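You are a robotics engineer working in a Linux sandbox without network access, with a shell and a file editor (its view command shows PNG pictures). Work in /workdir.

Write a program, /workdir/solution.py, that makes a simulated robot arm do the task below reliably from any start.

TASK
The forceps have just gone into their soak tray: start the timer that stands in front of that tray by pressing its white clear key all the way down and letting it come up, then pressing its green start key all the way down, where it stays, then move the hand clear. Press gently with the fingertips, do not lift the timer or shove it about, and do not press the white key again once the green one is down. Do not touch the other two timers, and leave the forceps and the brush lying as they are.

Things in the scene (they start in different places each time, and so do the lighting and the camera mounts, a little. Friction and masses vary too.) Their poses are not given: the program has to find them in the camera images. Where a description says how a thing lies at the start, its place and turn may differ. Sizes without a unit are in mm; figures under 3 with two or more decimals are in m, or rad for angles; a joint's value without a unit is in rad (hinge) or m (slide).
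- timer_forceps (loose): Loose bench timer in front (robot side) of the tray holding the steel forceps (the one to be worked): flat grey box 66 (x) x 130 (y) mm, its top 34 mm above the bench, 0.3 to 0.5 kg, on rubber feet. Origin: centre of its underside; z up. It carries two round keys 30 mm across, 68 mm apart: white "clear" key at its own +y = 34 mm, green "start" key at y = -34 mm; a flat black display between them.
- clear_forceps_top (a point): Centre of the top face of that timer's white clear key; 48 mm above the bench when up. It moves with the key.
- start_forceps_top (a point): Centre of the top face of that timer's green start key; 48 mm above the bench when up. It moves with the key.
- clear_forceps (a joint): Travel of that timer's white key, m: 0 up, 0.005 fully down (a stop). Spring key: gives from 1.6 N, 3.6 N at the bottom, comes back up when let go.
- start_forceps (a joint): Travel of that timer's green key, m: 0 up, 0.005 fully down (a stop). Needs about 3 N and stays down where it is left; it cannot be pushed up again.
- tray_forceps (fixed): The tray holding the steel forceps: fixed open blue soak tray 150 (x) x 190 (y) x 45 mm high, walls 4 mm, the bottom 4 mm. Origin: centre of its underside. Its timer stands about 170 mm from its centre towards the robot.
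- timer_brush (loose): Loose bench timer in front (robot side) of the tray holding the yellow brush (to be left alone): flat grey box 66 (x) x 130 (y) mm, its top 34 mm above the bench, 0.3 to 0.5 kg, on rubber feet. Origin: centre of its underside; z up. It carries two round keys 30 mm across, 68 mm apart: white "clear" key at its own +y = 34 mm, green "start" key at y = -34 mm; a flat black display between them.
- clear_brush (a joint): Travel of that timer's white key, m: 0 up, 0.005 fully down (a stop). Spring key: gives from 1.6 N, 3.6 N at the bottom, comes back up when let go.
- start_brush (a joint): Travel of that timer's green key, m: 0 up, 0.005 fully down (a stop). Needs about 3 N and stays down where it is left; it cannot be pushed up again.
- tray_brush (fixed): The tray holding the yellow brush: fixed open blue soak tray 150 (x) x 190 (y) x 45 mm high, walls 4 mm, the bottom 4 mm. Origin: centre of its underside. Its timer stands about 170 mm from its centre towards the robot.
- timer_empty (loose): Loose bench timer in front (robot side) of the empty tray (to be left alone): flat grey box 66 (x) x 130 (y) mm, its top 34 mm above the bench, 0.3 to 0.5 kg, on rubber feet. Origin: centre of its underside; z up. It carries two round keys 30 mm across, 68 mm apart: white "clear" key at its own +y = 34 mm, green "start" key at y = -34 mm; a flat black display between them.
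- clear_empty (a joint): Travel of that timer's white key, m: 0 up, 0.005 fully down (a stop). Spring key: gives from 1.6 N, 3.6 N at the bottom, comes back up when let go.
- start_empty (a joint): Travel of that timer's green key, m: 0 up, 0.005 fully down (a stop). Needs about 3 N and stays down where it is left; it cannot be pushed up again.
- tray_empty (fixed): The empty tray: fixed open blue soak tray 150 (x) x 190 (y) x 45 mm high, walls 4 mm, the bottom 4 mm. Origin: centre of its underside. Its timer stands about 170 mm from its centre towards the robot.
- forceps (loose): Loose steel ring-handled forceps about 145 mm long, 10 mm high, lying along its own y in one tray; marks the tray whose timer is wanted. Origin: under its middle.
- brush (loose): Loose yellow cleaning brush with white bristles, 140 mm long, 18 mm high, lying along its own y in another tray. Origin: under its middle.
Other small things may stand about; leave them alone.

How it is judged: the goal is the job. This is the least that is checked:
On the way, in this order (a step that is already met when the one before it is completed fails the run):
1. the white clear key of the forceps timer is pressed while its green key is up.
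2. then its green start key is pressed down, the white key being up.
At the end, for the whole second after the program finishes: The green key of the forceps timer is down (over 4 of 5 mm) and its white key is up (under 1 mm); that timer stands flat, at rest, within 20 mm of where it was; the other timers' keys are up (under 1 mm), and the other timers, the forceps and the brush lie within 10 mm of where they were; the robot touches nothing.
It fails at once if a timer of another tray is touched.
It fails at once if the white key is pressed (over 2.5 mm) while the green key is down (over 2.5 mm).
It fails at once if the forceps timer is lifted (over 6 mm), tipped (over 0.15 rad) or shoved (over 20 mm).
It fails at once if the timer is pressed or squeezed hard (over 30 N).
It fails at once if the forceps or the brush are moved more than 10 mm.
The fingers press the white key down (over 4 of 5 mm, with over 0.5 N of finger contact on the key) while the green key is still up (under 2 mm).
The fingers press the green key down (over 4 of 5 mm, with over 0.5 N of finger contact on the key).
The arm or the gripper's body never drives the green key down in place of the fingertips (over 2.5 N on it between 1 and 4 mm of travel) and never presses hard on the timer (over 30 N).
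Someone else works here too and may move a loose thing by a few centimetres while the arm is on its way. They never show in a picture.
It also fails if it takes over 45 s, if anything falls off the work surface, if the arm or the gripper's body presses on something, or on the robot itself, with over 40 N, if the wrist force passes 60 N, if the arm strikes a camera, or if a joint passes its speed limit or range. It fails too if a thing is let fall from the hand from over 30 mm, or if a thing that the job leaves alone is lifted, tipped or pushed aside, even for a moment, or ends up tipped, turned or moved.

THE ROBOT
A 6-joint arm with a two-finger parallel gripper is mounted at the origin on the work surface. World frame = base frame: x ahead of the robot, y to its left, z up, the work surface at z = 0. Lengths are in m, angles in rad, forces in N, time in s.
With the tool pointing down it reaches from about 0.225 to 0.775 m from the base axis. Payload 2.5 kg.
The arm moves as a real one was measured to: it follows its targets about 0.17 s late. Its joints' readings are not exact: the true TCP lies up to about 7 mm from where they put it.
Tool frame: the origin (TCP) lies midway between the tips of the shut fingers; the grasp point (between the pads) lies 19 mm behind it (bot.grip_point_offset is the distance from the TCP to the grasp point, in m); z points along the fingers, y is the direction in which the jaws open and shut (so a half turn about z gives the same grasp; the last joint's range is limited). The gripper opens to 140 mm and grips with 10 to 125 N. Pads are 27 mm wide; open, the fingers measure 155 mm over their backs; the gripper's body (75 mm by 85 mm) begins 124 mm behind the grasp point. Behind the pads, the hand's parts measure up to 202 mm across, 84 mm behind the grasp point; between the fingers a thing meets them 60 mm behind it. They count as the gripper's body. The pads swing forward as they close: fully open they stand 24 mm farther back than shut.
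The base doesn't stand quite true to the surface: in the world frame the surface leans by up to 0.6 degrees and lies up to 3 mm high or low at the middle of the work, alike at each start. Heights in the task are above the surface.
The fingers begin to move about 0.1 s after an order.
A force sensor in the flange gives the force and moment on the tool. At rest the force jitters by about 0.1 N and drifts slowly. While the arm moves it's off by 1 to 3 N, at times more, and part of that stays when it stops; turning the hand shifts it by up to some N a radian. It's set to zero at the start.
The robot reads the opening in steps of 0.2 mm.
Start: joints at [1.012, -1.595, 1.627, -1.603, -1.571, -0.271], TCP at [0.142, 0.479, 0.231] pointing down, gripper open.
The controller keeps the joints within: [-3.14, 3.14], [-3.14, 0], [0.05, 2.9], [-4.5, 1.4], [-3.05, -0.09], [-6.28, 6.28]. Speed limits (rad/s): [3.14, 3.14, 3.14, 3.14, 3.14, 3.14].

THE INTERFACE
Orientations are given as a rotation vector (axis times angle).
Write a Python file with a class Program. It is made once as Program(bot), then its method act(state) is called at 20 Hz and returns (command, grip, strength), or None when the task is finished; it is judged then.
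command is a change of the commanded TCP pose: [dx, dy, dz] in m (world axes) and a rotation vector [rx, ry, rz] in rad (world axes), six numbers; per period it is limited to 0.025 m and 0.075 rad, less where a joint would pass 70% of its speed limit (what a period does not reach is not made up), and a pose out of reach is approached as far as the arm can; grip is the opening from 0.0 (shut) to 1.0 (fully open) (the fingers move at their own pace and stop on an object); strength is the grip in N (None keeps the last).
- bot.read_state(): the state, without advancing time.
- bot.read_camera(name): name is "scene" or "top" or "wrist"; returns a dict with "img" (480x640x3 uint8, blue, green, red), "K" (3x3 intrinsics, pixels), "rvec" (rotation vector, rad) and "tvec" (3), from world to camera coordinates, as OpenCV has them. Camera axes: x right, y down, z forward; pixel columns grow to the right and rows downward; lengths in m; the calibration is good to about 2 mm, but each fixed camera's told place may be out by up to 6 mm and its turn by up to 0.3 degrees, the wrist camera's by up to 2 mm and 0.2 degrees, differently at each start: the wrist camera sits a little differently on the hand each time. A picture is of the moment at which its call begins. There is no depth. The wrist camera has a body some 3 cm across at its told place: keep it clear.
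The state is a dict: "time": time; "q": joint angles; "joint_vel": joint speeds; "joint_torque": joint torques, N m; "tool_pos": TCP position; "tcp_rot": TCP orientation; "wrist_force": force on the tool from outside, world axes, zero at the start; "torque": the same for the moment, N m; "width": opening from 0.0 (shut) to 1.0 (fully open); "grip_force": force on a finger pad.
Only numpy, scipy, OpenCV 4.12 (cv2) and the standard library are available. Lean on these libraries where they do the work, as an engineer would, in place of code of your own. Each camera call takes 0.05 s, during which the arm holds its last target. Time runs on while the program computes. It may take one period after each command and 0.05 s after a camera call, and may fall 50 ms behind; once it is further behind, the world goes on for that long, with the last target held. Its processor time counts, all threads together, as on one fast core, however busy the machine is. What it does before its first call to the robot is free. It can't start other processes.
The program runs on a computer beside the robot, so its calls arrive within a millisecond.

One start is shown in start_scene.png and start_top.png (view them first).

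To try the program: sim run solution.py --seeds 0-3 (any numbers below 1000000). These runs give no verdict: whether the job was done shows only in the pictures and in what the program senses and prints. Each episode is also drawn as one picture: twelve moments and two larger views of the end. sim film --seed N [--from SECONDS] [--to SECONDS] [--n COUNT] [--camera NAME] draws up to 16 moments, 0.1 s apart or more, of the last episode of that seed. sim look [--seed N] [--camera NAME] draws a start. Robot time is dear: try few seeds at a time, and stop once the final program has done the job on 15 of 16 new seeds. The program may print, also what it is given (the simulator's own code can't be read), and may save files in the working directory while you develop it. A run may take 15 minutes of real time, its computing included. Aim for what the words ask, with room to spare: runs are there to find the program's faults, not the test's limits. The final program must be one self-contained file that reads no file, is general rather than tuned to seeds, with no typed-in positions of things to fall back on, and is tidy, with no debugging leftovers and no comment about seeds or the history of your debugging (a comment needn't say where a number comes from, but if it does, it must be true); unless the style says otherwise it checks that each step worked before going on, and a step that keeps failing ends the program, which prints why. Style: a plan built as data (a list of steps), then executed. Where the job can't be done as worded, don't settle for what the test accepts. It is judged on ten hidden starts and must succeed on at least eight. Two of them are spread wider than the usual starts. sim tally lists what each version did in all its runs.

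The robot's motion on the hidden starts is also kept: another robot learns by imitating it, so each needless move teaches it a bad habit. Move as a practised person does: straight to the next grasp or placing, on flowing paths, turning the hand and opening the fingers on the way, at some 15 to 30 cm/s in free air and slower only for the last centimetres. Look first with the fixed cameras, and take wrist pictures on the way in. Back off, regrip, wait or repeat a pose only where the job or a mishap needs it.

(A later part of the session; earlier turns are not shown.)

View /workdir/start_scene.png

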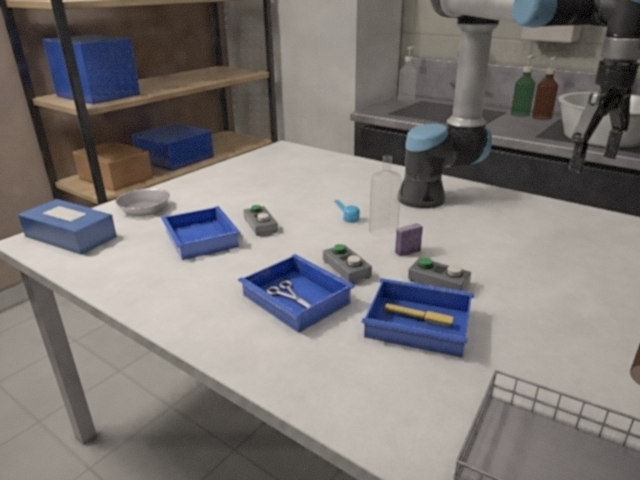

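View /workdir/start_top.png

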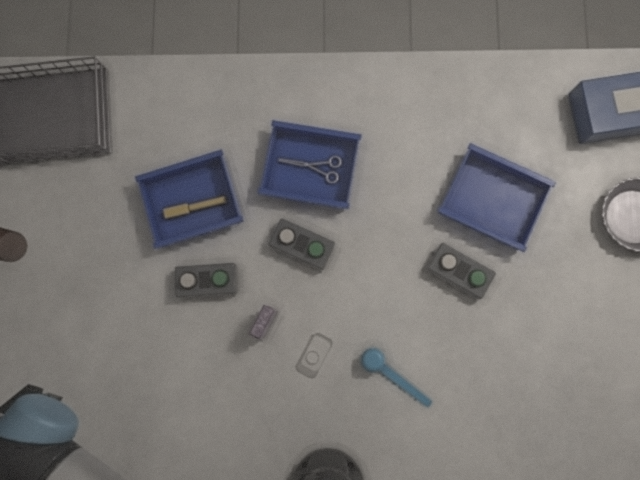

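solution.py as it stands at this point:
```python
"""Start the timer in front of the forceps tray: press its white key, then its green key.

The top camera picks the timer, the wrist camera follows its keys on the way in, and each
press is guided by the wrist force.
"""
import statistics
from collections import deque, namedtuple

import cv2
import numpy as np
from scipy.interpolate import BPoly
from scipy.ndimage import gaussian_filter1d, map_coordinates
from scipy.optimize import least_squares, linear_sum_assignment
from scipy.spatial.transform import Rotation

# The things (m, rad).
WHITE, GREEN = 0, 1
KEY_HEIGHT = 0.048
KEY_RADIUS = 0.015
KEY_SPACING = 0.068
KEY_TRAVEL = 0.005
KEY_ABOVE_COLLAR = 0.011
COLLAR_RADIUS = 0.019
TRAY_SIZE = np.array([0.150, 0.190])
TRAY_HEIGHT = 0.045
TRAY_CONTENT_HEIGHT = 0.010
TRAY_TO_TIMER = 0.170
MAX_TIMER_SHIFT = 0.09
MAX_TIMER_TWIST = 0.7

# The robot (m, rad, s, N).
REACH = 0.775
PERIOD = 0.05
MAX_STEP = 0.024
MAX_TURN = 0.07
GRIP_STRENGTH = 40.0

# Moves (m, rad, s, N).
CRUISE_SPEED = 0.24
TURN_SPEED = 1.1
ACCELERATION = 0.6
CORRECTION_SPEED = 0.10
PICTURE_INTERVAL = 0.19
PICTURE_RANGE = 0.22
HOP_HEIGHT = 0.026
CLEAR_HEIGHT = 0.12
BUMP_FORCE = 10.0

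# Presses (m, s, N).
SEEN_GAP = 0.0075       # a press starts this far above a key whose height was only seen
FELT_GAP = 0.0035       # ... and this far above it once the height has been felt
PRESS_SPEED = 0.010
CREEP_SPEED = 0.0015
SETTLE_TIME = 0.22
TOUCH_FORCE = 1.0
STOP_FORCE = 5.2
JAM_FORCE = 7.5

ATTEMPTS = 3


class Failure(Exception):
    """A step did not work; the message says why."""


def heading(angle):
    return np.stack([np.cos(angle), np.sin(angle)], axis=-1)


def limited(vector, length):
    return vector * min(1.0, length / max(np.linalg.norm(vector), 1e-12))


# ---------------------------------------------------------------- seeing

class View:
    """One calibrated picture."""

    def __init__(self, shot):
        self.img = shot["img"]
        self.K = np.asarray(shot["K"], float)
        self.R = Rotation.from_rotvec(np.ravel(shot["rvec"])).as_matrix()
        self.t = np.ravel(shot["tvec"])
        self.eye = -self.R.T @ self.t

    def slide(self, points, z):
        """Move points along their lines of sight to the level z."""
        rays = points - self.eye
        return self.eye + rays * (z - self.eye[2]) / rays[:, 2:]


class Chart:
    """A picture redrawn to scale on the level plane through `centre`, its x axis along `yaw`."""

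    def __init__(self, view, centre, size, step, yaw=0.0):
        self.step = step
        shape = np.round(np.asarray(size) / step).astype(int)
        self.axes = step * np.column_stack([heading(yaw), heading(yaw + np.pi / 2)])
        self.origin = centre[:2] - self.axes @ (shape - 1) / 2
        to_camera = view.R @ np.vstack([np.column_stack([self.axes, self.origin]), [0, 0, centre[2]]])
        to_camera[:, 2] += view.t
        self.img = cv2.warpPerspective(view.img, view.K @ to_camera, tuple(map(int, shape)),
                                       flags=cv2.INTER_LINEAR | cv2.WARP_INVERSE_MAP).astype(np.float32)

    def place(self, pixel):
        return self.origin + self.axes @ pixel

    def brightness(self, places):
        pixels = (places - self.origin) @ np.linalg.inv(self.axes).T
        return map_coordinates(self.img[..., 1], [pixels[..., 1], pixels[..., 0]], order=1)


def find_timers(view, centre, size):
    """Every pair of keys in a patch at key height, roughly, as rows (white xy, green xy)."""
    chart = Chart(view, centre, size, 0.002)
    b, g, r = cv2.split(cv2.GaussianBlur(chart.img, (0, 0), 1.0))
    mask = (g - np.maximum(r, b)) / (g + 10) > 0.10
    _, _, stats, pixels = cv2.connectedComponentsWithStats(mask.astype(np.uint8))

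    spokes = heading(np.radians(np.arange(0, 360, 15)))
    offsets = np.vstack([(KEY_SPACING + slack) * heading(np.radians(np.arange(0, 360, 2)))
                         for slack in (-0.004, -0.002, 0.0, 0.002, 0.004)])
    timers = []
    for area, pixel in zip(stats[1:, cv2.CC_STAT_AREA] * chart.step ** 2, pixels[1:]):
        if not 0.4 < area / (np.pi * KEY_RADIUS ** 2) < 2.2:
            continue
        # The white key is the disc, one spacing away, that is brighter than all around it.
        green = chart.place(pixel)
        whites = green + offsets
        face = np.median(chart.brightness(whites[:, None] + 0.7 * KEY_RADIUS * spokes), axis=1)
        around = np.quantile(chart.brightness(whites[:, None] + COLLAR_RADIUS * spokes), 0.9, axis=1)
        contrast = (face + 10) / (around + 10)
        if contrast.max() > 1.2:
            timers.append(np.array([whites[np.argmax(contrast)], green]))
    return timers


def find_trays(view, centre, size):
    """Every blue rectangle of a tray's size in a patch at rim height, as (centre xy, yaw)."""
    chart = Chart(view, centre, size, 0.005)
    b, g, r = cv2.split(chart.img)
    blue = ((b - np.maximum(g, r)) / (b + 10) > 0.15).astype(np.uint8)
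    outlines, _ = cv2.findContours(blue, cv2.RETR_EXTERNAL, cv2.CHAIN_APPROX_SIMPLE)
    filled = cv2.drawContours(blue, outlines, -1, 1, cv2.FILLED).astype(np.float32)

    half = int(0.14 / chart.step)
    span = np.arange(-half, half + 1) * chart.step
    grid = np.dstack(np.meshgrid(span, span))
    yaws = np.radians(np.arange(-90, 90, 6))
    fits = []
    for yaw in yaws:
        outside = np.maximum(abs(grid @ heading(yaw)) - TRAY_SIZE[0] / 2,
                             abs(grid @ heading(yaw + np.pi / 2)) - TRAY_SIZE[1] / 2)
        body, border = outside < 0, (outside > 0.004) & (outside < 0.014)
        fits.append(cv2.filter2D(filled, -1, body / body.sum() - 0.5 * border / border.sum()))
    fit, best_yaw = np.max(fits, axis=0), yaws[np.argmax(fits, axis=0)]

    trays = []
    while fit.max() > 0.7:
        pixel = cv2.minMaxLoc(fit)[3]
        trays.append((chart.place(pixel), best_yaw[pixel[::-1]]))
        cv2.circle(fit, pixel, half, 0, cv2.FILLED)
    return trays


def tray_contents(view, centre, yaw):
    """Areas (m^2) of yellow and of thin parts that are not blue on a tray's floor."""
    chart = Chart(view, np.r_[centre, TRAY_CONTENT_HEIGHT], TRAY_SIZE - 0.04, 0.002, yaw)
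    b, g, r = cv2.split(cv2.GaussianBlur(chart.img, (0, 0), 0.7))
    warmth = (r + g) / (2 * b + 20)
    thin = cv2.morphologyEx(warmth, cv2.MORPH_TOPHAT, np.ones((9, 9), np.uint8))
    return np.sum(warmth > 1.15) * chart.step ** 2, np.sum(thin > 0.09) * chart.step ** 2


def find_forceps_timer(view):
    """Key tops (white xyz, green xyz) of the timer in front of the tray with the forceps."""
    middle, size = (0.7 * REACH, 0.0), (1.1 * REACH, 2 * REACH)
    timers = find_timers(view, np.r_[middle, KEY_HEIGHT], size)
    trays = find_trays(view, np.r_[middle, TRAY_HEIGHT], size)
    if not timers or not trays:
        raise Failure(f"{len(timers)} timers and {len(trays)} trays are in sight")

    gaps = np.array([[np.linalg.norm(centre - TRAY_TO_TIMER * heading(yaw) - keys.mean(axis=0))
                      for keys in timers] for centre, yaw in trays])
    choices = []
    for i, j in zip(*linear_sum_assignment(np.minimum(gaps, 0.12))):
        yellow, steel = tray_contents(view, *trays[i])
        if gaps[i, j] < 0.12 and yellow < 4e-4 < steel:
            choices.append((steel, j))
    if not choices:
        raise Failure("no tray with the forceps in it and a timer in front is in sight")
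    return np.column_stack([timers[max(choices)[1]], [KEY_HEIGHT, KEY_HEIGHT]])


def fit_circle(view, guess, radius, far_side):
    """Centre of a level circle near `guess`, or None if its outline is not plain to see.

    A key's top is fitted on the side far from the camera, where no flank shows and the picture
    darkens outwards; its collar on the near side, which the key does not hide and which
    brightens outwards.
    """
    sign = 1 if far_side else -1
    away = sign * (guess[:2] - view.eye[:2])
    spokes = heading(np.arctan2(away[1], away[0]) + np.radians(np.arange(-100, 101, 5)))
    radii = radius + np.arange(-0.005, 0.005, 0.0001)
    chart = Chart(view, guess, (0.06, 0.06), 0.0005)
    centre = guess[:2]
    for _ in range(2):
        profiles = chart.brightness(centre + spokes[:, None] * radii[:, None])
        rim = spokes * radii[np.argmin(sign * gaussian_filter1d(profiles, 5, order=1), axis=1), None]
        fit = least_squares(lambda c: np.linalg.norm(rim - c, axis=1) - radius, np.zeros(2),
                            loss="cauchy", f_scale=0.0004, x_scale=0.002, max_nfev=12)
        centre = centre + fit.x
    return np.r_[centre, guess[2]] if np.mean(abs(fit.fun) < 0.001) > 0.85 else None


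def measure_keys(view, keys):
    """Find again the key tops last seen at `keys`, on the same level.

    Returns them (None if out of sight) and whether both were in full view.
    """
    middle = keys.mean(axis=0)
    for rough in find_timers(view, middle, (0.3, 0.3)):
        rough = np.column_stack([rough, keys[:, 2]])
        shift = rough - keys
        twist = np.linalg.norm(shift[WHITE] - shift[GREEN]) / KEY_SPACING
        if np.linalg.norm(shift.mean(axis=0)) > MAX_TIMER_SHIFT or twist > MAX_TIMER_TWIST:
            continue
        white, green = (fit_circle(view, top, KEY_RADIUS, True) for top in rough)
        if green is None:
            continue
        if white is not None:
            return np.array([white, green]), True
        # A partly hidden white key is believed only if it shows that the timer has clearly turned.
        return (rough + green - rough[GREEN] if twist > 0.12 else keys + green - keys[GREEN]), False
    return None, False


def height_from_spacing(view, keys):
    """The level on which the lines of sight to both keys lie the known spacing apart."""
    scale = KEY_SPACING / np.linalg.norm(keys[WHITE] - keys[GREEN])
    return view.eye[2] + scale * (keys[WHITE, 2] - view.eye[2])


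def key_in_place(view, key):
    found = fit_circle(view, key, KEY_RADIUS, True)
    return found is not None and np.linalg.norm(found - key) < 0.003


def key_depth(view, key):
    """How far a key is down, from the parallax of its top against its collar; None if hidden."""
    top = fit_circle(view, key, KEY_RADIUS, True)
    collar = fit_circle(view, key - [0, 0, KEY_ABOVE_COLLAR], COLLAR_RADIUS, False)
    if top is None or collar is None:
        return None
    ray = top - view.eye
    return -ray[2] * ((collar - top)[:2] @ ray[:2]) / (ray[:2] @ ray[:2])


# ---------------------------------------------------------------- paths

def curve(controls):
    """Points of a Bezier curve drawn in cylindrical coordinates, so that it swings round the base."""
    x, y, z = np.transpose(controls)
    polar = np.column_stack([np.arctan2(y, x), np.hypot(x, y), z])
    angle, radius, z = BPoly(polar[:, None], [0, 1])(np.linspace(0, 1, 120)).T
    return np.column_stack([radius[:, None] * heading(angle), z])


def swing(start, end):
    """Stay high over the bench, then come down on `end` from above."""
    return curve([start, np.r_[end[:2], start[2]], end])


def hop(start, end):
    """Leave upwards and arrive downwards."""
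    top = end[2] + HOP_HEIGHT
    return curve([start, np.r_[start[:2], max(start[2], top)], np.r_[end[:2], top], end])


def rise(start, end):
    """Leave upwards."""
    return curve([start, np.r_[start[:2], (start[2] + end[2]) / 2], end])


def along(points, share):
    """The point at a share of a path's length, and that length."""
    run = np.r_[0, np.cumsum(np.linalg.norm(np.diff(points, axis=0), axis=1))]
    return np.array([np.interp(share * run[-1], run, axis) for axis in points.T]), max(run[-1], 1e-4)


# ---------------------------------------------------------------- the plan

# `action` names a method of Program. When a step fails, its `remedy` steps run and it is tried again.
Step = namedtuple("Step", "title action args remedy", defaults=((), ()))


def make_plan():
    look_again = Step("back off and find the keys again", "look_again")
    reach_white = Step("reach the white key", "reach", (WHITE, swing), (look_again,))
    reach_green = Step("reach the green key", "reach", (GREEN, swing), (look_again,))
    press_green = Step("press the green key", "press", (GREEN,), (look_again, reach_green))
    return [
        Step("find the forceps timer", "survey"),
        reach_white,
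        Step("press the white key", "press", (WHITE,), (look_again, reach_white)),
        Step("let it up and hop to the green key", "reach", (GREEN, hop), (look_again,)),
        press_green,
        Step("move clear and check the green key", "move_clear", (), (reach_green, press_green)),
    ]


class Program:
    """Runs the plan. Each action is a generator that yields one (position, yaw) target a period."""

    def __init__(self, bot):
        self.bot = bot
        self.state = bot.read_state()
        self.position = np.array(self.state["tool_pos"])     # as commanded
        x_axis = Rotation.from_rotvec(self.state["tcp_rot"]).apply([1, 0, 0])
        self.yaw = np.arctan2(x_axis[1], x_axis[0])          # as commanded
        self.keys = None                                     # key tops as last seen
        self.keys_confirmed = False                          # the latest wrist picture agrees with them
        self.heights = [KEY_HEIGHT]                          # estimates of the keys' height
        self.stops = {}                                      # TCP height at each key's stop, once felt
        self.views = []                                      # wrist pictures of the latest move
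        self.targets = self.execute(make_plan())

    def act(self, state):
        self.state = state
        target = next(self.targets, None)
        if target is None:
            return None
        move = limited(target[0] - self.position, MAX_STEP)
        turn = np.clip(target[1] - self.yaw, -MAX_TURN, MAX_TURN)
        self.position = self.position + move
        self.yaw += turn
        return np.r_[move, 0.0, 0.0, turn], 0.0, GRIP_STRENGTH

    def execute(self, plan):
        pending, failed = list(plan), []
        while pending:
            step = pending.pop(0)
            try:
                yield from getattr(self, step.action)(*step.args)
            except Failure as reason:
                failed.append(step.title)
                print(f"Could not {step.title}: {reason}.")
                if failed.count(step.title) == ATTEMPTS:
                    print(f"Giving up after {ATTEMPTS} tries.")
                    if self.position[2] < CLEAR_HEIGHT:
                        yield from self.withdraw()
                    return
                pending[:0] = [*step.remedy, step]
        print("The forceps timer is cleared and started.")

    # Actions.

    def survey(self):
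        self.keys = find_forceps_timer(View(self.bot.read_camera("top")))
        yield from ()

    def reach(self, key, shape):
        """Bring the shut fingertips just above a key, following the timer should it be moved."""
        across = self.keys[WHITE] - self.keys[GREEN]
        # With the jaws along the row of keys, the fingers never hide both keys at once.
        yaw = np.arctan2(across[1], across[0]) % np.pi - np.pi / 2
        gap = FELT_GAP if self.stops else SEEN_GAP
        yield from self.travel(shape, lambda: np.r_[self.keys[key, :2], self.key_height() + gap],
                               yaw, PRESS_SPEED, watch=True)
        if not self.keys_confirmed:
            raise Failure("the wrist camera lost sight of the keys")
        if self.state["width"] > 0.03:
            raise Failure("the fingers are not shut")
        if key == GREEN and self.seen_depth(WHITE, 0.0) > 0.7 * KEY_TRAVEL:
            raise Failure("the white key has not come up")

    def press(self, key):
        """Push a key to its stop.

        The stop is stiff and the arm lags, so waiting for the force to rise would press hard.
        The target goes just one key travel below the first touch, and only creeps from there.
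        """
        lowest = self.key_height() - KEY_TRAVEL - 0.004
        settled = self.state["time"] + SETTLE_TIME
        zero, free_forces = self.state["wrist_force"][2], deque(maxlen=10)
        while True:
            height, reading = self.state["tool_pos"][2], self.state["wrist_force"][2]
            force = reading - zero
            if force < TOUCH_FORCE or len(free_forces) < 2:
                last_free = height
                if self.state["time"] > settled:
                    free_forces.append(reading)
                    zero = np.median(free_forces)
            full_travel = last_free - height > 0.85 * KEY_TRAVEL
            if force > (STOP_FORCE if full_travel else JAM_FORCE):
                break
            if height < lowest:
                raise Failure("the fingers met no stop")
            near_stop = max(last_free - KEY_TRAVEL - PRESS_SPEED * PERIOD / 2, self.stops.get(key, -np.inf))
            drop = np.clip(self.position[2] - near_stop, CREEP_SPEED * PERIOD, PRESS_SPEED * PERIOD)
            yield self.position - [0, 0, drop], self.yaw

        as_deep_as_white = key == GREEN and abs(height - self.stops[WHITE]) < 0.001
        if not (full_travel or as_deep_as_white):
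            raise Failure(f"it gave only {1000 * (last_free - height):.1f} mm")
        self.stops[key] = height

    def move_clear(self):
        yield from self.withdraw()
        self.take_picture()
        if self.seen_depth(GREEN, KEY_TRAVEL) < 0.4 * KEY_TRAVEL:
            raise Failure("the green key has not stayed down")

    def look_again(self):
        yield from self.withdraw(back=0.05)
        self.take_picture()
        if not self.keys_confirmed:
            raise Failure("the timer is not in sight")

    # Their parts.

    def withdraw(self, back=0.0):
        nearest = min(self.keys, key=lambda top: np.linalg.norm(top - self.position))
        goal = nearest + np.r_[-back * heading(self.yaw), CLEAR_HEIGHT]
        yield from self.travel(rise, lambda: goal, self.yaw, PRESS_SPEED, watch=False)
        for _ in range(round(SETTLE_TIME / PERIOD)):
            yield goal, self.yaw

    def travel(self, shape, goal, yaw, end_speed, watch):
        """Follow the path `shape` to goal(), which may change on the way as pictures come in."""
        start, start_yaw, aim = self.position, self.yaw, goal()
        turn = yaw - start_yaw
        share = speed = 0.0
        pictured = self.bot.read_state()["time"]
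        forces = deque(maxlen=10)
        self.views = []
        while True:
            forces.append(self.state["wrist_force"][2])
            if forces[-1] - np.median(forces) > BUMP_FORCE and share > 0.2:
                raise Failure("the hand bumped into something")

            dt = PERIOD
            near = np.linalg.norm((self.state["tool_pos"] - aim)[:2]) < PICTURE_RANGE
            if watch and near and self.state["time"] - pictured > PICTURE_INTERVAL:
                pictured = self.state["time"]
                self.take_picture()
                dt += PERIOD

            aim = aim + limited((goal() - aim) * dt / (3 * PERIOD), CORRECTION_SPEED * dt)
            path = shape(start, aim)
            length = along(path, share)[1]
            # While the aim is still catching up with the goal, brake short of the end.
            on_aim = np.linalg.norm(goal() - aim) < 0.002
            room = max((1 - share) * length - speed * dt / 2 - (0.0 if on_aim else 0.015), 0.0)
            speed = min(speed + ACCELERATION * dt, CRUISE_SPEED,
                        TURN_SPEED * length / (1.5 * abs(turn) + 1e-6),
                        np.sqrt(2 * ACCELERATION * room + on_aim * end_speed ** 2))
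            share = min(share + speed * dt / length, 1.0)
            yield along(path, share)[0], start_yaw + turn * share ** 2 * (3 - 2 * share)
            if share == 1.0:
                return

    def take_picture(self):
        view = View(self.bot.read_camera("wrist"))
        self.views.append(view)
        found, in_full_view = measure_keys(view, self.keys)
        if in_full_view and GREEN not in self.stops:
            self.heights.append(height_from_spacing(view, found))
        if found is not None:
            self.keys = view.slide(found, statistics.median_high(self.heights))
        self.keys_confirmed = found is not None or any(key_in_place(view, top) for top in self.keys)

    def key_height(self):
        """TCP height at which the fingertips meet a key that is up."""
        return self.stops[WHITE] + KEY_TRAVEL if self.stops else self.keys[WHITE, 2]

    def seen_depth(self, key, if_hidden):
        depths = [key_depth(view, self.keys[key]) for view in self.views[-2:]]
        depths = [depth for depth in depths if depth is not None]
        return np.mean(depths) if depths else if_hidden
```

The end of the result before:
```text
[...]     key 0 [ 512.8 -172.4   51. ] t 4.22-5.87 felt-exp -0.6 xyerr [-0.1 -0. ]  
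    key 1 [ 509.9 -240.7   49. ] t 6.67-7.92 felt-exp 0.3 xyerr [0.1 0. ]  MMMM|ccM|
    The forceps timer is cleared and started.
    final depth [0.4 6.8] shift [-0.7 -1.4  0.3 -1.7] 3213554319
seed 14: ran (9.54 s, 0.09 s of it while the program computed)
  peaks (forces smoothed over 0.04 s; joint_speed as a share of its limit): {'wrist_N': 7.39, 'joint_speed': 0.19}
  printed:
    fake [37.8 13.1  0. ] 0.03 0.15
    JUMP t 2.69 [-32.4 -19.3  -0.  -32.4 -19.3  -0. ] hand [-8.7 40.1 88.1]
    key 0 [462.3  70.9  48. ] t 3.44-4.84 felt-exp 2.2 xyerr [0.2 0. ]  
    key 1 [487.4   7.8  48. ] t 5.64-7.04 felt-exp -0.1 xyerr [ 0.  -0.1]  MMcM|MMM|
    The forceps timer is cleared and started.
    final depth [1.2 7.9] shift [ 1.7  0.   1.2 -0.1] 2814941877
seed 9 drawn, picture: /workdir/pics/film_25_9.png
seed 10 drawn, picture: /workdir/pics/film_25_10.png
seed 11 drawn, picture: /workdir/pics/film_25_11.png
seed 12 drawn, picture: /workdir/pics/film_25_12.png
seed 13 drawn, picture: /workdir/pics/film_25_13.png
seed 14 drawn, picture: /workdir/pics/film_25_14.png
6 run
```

```bash
cd /workdir; cat > t7.py <<'E'
import pickle,glob,numpy as np
np.set_printoptions(precision=1,suppress=True,linewidth=190)
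src=open('solution.py').read()
free=src.replace("np.linalg.norm(rim - c, axis=1) - radius, np.zeros(2)","np.linalg.norm(rim - c[:2], axis=1) - radius - c[2], np.zeros(3)").replace("centre + fit.x","centre + fit.x[:2]").replace("if np.mean(abs(fit.fun) < 0.001) > 0.85","if np.mean(abs(fit.fun) < 0.001) > 0.85 and abs(fit.x[2])<.001")
for s in(src,free):
    g={};exec(s,g);W=[];G=[];Wf=[]
    for f in sorted(glob.glob('data/r_*')):
        _,a=pickle.load(open(f,'rb'))
        W+=[g['key_depth'](g['View'](x[1]),a[-2][2][0]) for x in a[-3:-1]]
        Wf+=[g['key_depth'](g['View'](a[-1][1]),a[-1][2][0])];G+=[g['key_depth'](g['View'](a[-1][1]),a[-1][2][1])]
    for x in(W,Wf,G):print(np.array(x,float)*1e3)
E
python3 t7.py
```

```text
[ nan  0.5  nan -0.9  nan -0.1  nan -0.1  nan  0.1  nan -0.3  nan  0.8  nan -0.7  nan -0.2 -0.4 -0.9  nan  0.2  nan  1.1  nan  0.6  nan  0.6  nan  1.8]
[ 0.9  0.1  0.4  0.7  0.9  0.6  1.2  0.1  0.4 -0.4  0.8  1.4  0.9  1.   2.7]
[6.4 5.7 6.3 8.1 8.3 6.3 7.9 5.1 6.8 5.4 8.4 7.1 8.8 6.6 8.9]
[ nan -1.   nan -1.3  nan -1.2  nan -1.4  nan -0.7  nan -1.2  nan -0.4  nan -1.2  nan -2.1 -1.4 -2.   nan -0.5  nan -1.5  nan -1.3  nan -0.4  nan -0.4]
[-0.9 -1.3 -1.1 -1.2 -0.6 -0.7 -0.2 -1.2 -1.3 -1.7 -1.1 -1.5 -1.2 -0.1  0.3]
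[2.  nan 1.1 4.9 5.1 3.6 4.5 1.3 2.6 1.7 4.7 1.9 1.7 2.6 4.4]
```

```bash
cd /workdir; python3 - <<'E'
s=open('solution.py').read()
def rep(a,b):
    global s
    assert s.count(a)==1,a
    s=s.replace(a,b)
rep("np.linalg.norm(found - key) < 0.003","np.linalg.norm(found - key) < 0.006")
rep("        self.stops[key] = height\n","        self.stops[key] = height\n        print(f\"The {KEY_NAMES[key]} key went {1000 * (last_free - height):.1f} mm down to its stop.\")\n")
rep("WHITE, GREEN = 0, 1\n",'WHITE, GREEN = 0, 1\nKEY_NAMES = ("white", "green")\n')
rep("        return np.mean(depths) if depths else if_hidden\n",'''        if not depths:
            print(f"The {KEY_NAMES[key]} key cannot be checked by sight; going by its feel.")
            return if_hidden
        return np.mean(depths)
''')
rep("    def seen_depth(self, key, if_hidden):\n",'    def seen_depth(self, key, if_hidden):\n        """How far a key is down in the latest wrist pictures."""\n')
open('solution.py','w').write(s)
E
sim run solution.py --seeds 1000-1007
```

```text
seed 1000: ran (10.89 s, 0.09 s of it while the program computed)
  peaks (forces smoothed over 0.04 s; joint_speed as a share of its limit): {'wrist_N': 7.74, 'joint_speed': 0.19}
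  printed:
    The white key went 5.3 mm down to its stop.
    The green key went 5.2 mm down to its stop.
    The forceps timer is cleared and started.
seed 1001: ran (9.71 s, 0.11 s of it while the program computed)
  peaks (forces smoothed over 0.04 s; joint_speed as a share of its limit): {'wrist_N': 7.22, 'joint_speed': 0.2}
  printed:
    The white key went 5.5 mm down to its stop.
    The green key went 5.3 mm down to its stop.
    The forceps timer is cleared and started.
seed 1002: ran (10.8 s, 0.1 s of it while the program computed)
  peaks (forces smoothed over 0.04 s; joint_speed as a share of its limit): {'wrist_N': 6.64, 'joint_speed': 0.19}
  printed:
    The white key went 5.2 mm down to its stop.
    The white key cannot be checked by sight; going by its feel.
    The green key went 5.6 mm down to its stop.
    The forceps timer is cleared and started.
seed 1003: ran (8.6 s, 0.1 s of it while the program computed)
  peaks (forces smoothed over 0.04 s; joint_speed as a share of its limit): {'wrist_N': 8.71, 'joint_speed': 0.2}
  printed:
    The white key went 5.5 mm down to its stop.
    The green key went 5.1 mm down to its stop.
    The forceps timer is cleared and started.
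seed 1004: ran (10.37 s, 0.07 s of it while the program computed)
  peaks (forces smoothed over 0.04 s; joint_speed as a share of its limit): {'wrist_N': 7.35, 'joint_speed': 0.19}
  printed:
    The white key went 5.4 mm down to its stop.
    The green key went 5.3 mm down to its stop.
    The forceps timer is cleared and started.
seed 1005: ran (10.78 s, 0.08 s of it while the program computed)
  peaks (forces smoothed over 0.04 s; joint_speed as a share of its limit): {'wrist_N': 7.08, 'joint_speed': 0.18}
  printed:
    The white key went 5.5 mm down to its stop.
    The green key went 5.2 mm down to its stop.
    The forceps timer is cleared and started.
seed 1006: ran (8.23 s, 0.08 s of it while the program computed)
  peaks (forces smoothed over 0.04 s; joint_speed as a share of its limit): {'wrist_N': 7.54, 'joint_speed': 0.18}
  printed:
    The white key went 5.2 mm down to its stop.
    The green key went 5.3 mm down to its stop.
    The forceps timer is cleared and started.
seed 1007: ran (8.62 s, 0.07 s of it while the program computed)
  peaks (forces smoothed over 0.04 s; joint_speed as a share of its limit): {'wrist_N': 7.71, 'joint_speed': 0.24}
  printed:
    The white key went 5.2 mm down to its stop.
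    The green key went 5.6 mm down to its stop.
    The forceps timer is cleared and started.
seed 1000 drawn, picture: /workdir/pics/film_33_1000.png
seed 1001 drawn, picture: /workdir/pics/film_33_1001.png
seed 1002 drawn, picture: /workdir/pics/film_33_1002.png
seed 1003 drawn, picture: /workdir/pics/film_33_1003.png
seed 1004 drawn, picture: /workdir/pics/film_33_1004.png
seed 1005 drawn, picture: /workdir/pics/film_33_1005.png
seed 1006 drawn, picture: /workdir/pics/film_33_1006.png
seed 1007 drawn, picture: /workdir/pics/film_33_1007.png
8 run
```

```bash
cd /workdir; sim run solution.py --seeds 1008-1015 | grep -v drawn; python3 -c "
import cv2,glob,numpy as np
for n,r in(('a',range(1000,1008)),('b',range(1008,1016))):
    im=[cv2.resize(cv2.imread(sorted(glob.glob(f'pics/film_*_{s}.png'))[-1])[675:],None,fx=.8,fy=.8,interpolation=cv2.INTER_AREA) for s in r]
    cv2.imwrite(f'm{n}.png',np.vstack([np.hstack(im[i:i+2]) for i in range(0,8,2)]))"; sim tally
```

View /workdir/ma.png

View /workdir/mb.png

```text
seed 1008: ran (8.24 s, 0.09 s of it while the program computed)
  peaks (forces smoothed over 0.04 s; joint_speed as a share of its limit): {'wrist_N': 7.45, 'joint_speed': 0.2}
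  printed:
    The white key went 5.2 mm down to its stop.
    The green key went 5.3 mm down to its stop.
    The forceps timer is cleared and started.
seed 1009: ran (10.79 s, 0.09 s of it while the program computed)
  peaks (forces smoothed over 0.04 s; joint_speed as a share of its limit): {'wrist_N': 7.18, 'joint_speed': 0.19}
  printed:
    The white key went 5.3 mm down to its stop.
    The green key went 5.2 mm down to its stop.
    The forceps timer is cleared and started.
seed 1010: ran (10.99 s, 0.09 s of it while the program computed)
  peaks (forces smoothed over 0.04 s; joint_speed as a share of its limit): {'wrist_N': 6.99, 'joint_speed': 0.18}
  printed:
    The white key went 5.2 mm down to its stop.
    The white key cannot be checked by sight; going by its feel.
    The green key went 5.3 mm down to its stop.
    The forceps timer is cleared and started.
seed 1011: ran (8.54 s, 0.09 s of it while the program computed)
  peaks (forces smoothed over 0.04 s; joint_speed as a share of its limit): {'wrist_N': 6.26, 'joint_speed': 0.2}
  printed:
    The white key went 5.1 mm down to its stop.
    The green key went 5.2 mm down to its stop.
    The forceps timer is cleared and started.
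seed 1012: ran (8.54 s, 0.09 s of it while the program computed)
  peaks (forces smoothed over 0.04 s; joint_speed as a share of its limit): {'wrist_N': 7.56, 'joint_speed': 0.21}
  printed:
    The white key went 5.5 mm down to its stop.
    The green key went 5.3 mm down to its stop.
    The forceps timer is cleared and started.
seed 1013: ran (9.07 s, 0.07 s of it while the program computed)
  peaks (forces smoothed over 0.04 s; joint_speed as a share of its limit): {'wrist_N': 8.28, 'joint_speed': 0.2}
  printed:
    The white key went 5.4 mm down to its stop.
    The green key went 5.1 mm down to its stop.
    The forceps timer is cleared and started.
seed 1014: ran (8.43 s, 0.08 s of it while the program computed)
  peaks (forces smoothed over 0.04 s; joint_speed as a share of its limit): {'wrist_N': 7.25, 'joint_speed': 0.19}
  printed:
    The white key went 5.2 mm down to its stop.
    The green key went 5.2 mm down to its stop.
    The forceps timer is cleared and started.
seed 1015: ran (9.47 s, 0.07 s of it while the program computed)
  peaks (forces smoothed over 0.04 s; joint_speed as a share of its limit): {'wrist_N': 7.09, 'joint_speed': 0.2}
  printed:
    The white key went 5.4 mm down to its stop.
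    The white key cannot be checked by sight; going by its feel.
    The green key went 5.5 mm down to its stop.
    The forceps timer is cleared and started.
8 run
version 1, probe.py: 4 runs, on seeds 0-3; peak wrist force 0 N, highest fall 0 mm, largest shift of a thing to be left alone 0 mm
version 2, p2.py: 3 runs, on seeds 0-2; peak wrist force 36 N, highest fall 0 mm, largest shift of a thing to be left alone 0 mm
version 3, dev.py: 12 runs, on seeds 0-11; peak wrist force 8 N, highest fall 0 mm, largest shift of a thing to be left alone 0 mm
version 4, dev2.py: 6 runs, on seeds 9-14; peak wrist force 7 N, highest fall 0 mm, largest shift of a thing to be left alone 0 mm
version 5, solution.py as it stands: 16 runs, on seeds 1000-1015; peak wrist force 9 N, highest fall 0 mm, largest shift of a thing to be left alone 0 mm
```

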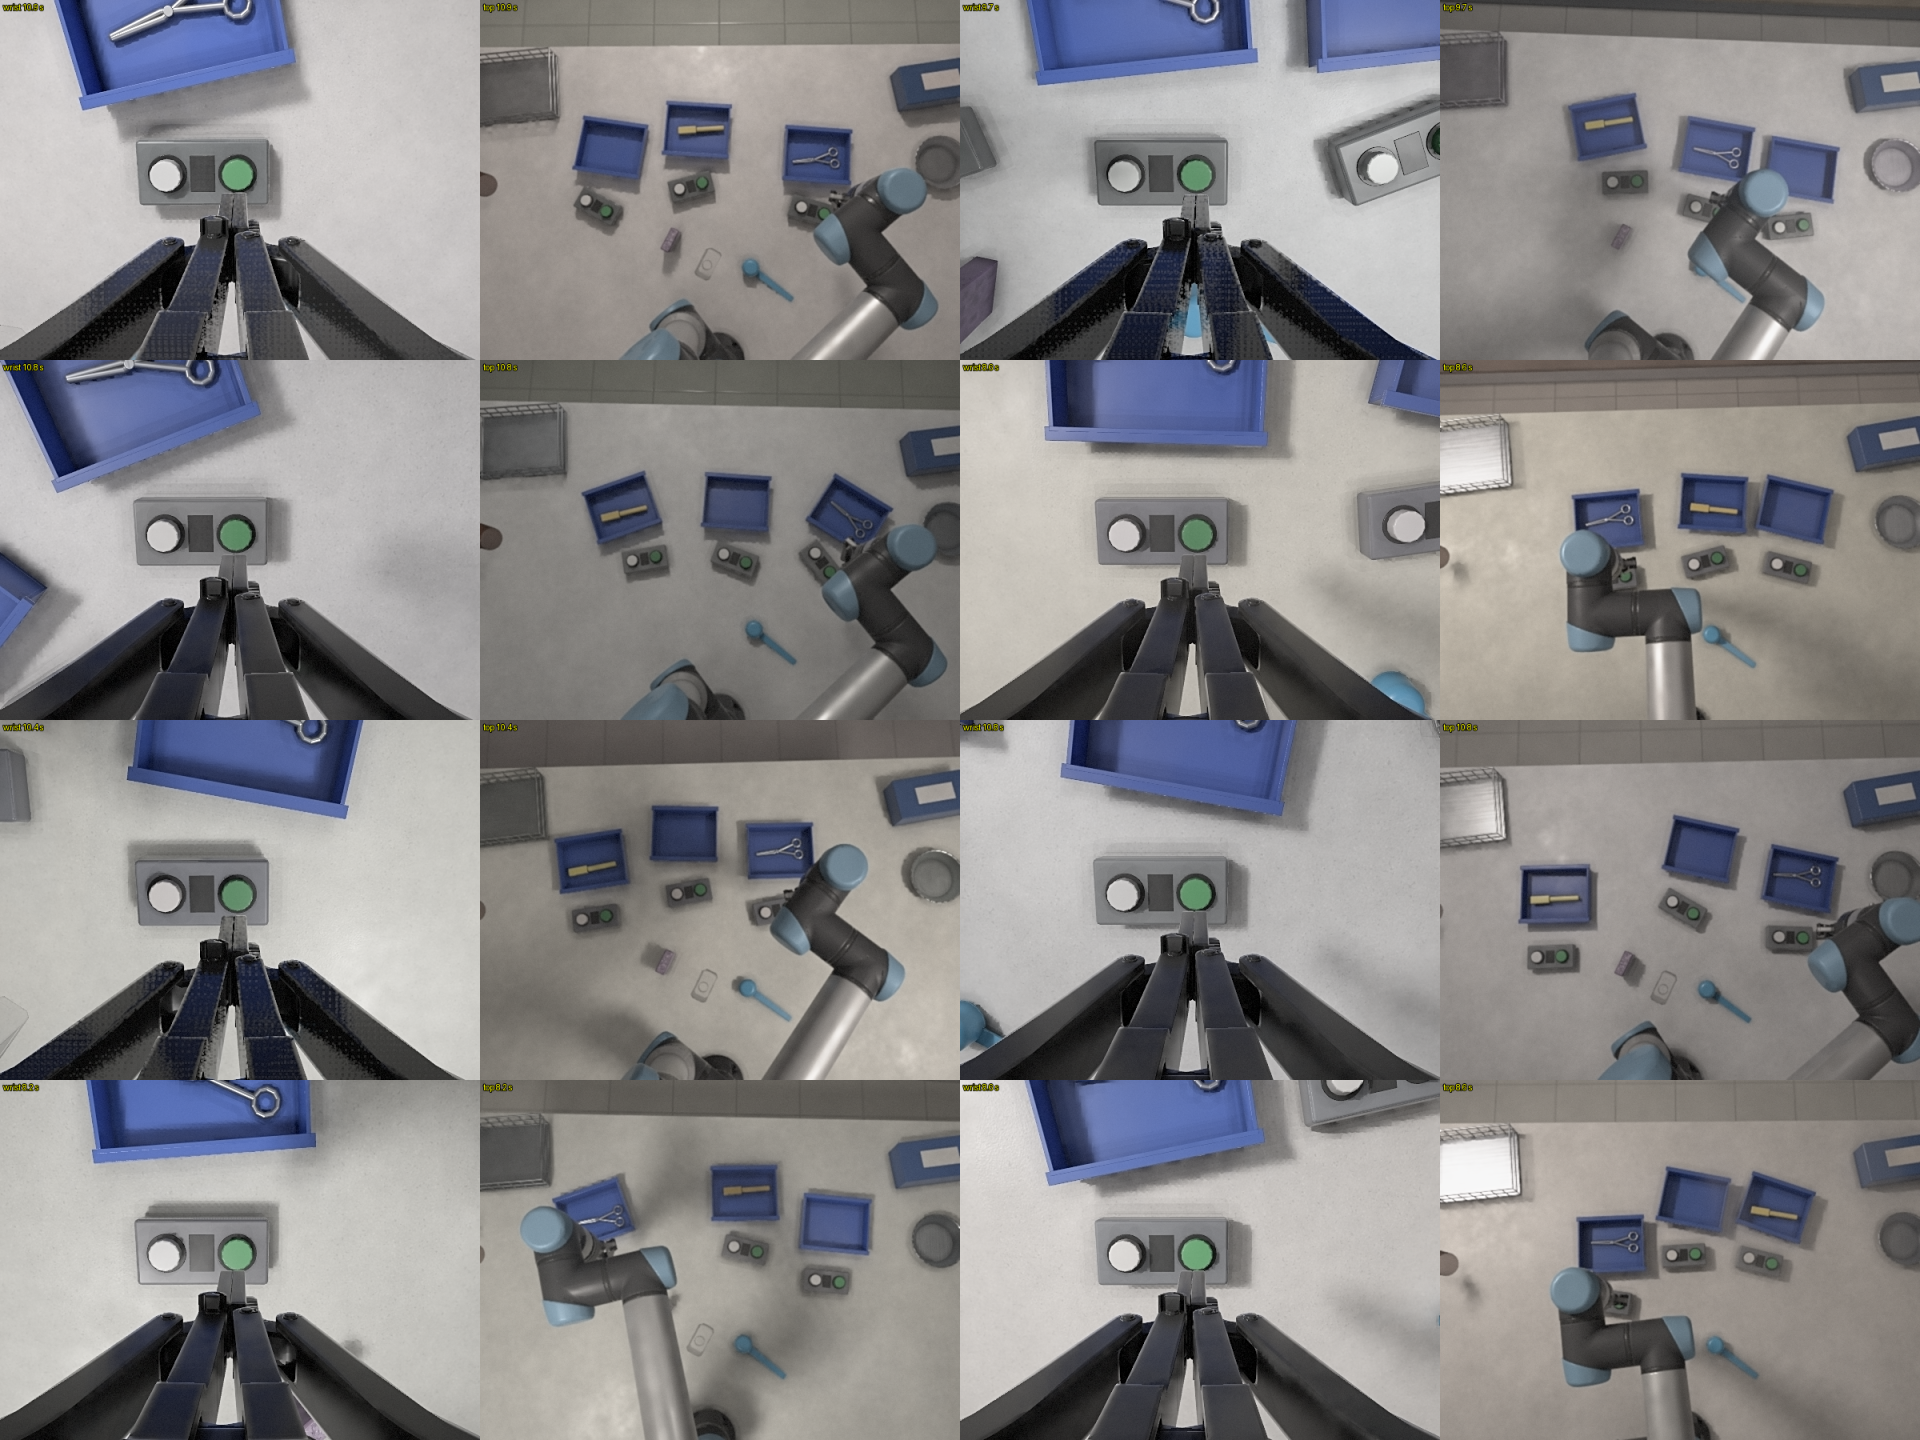

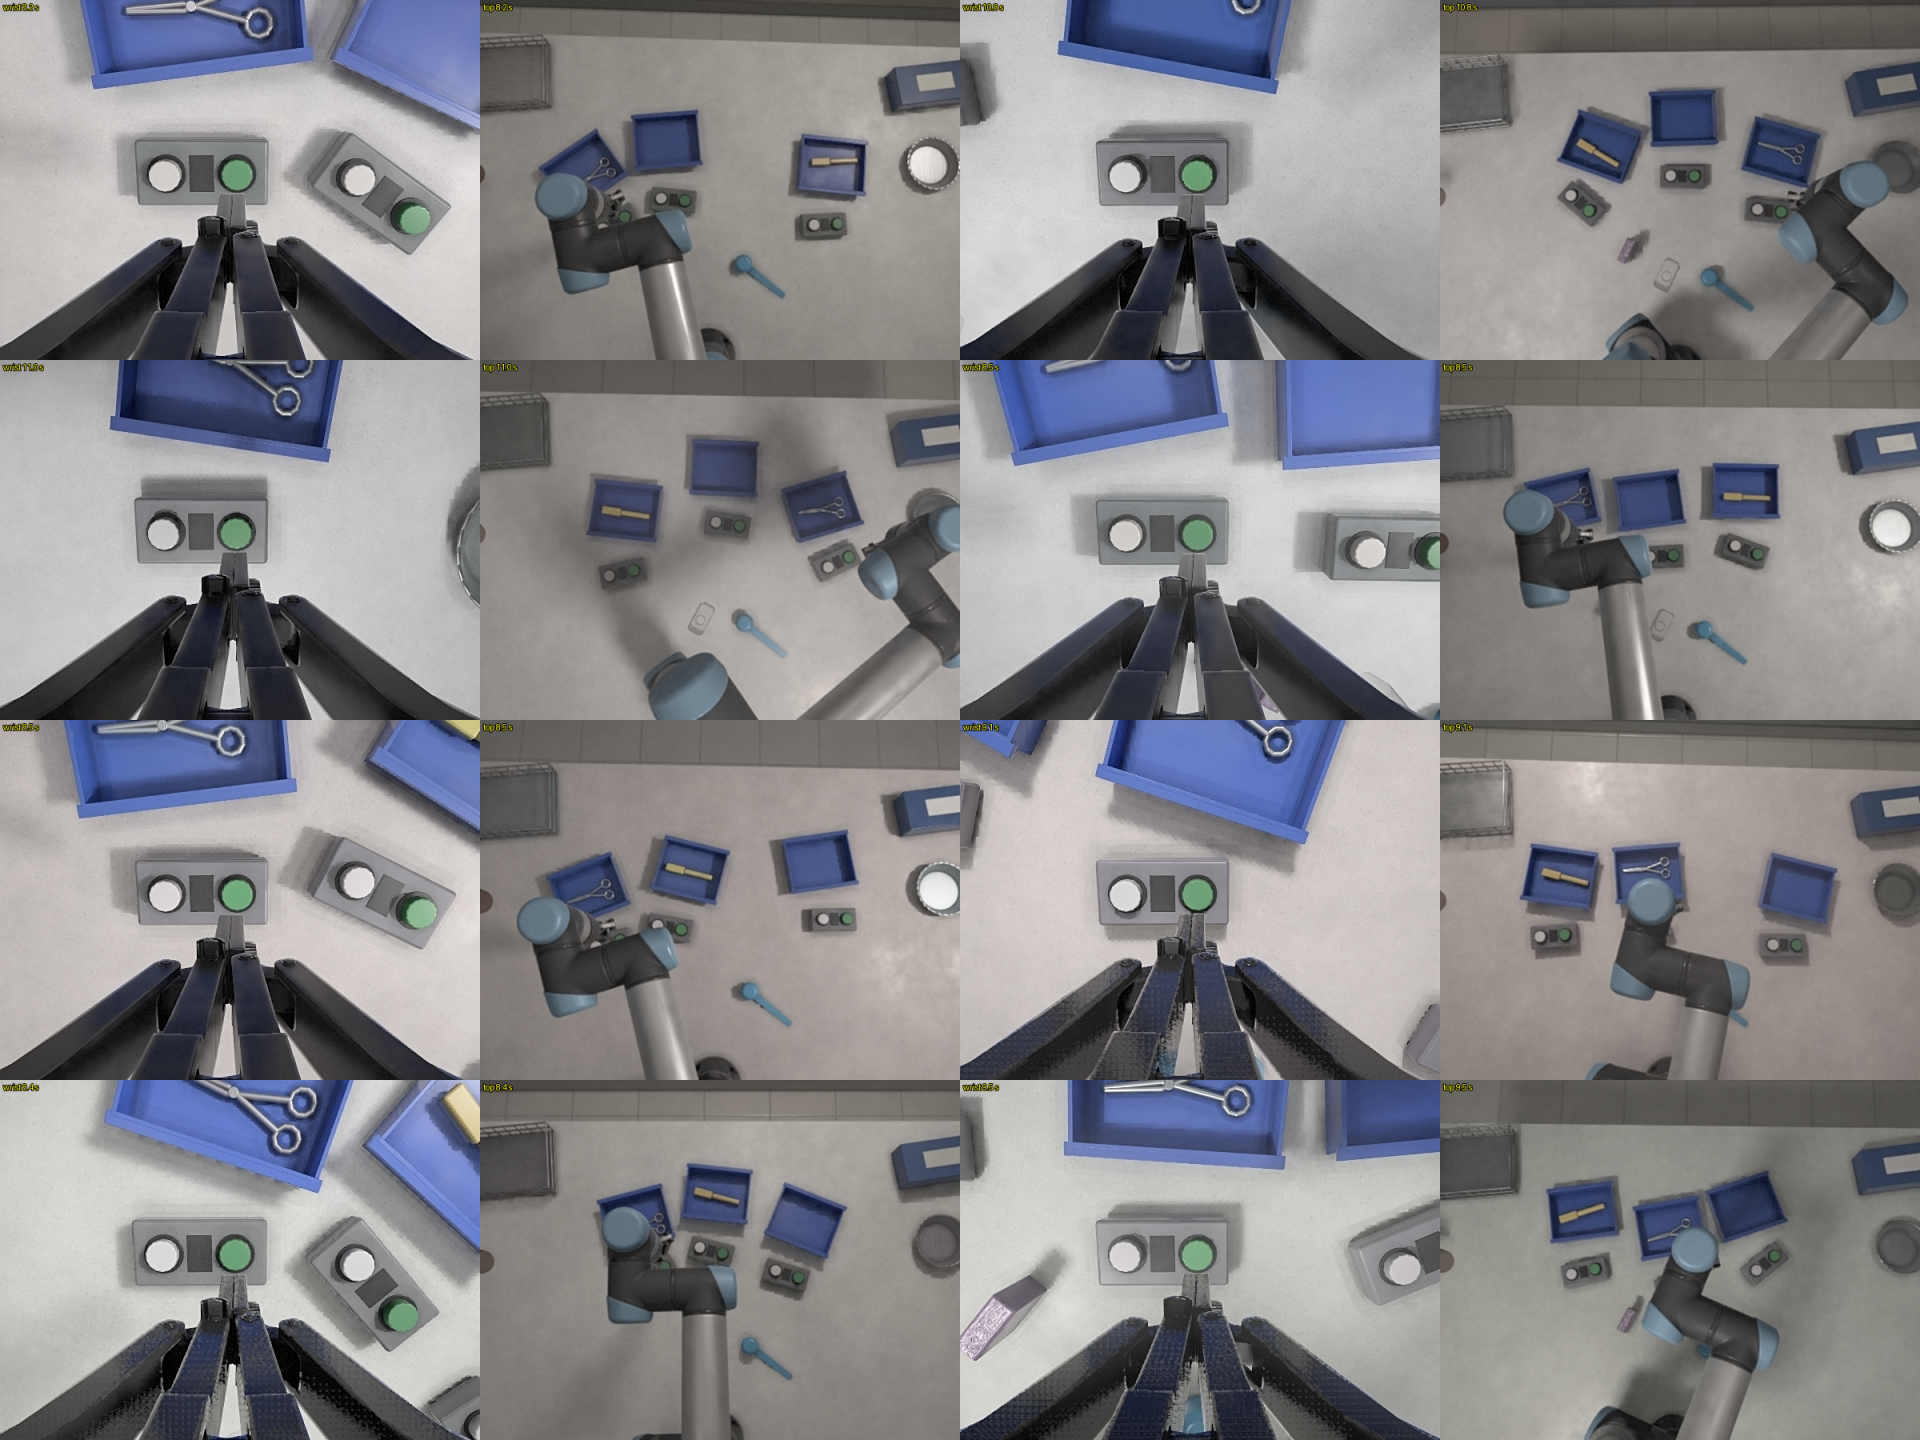

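```bash
cd /workdir; grep -nE "open\(|pickle|DBG|seed|^import|^from" solution.py; for c in $(grep -oE "^[A-Z_]+ =" solution.py | tr -d ' ='); do [ $(grep -cw $c solution.py) -lt 2 ] && echo unused $c; done; mkdir -p scratch; mv t?.py dev*.py p2.py probe.py vis.py wrap.txt m*.png data scratch/; wc -l solution.py; ls
```

```text
6:import statistics
7:from collections import deque, namedtuple
9:import cv2
10:import numpy as np
11:from scipy.interpolate import BPoly
12:from scipy.ndimage import gaussian_filter1d, map_coordinates
13:from scipy.optimize import least_squares, linear_sum_assignment
14:from scipy.spatial.transform import Rotation
487 solution.py
pics
scratch
solution.py
start_scene.png
start_top.png
```

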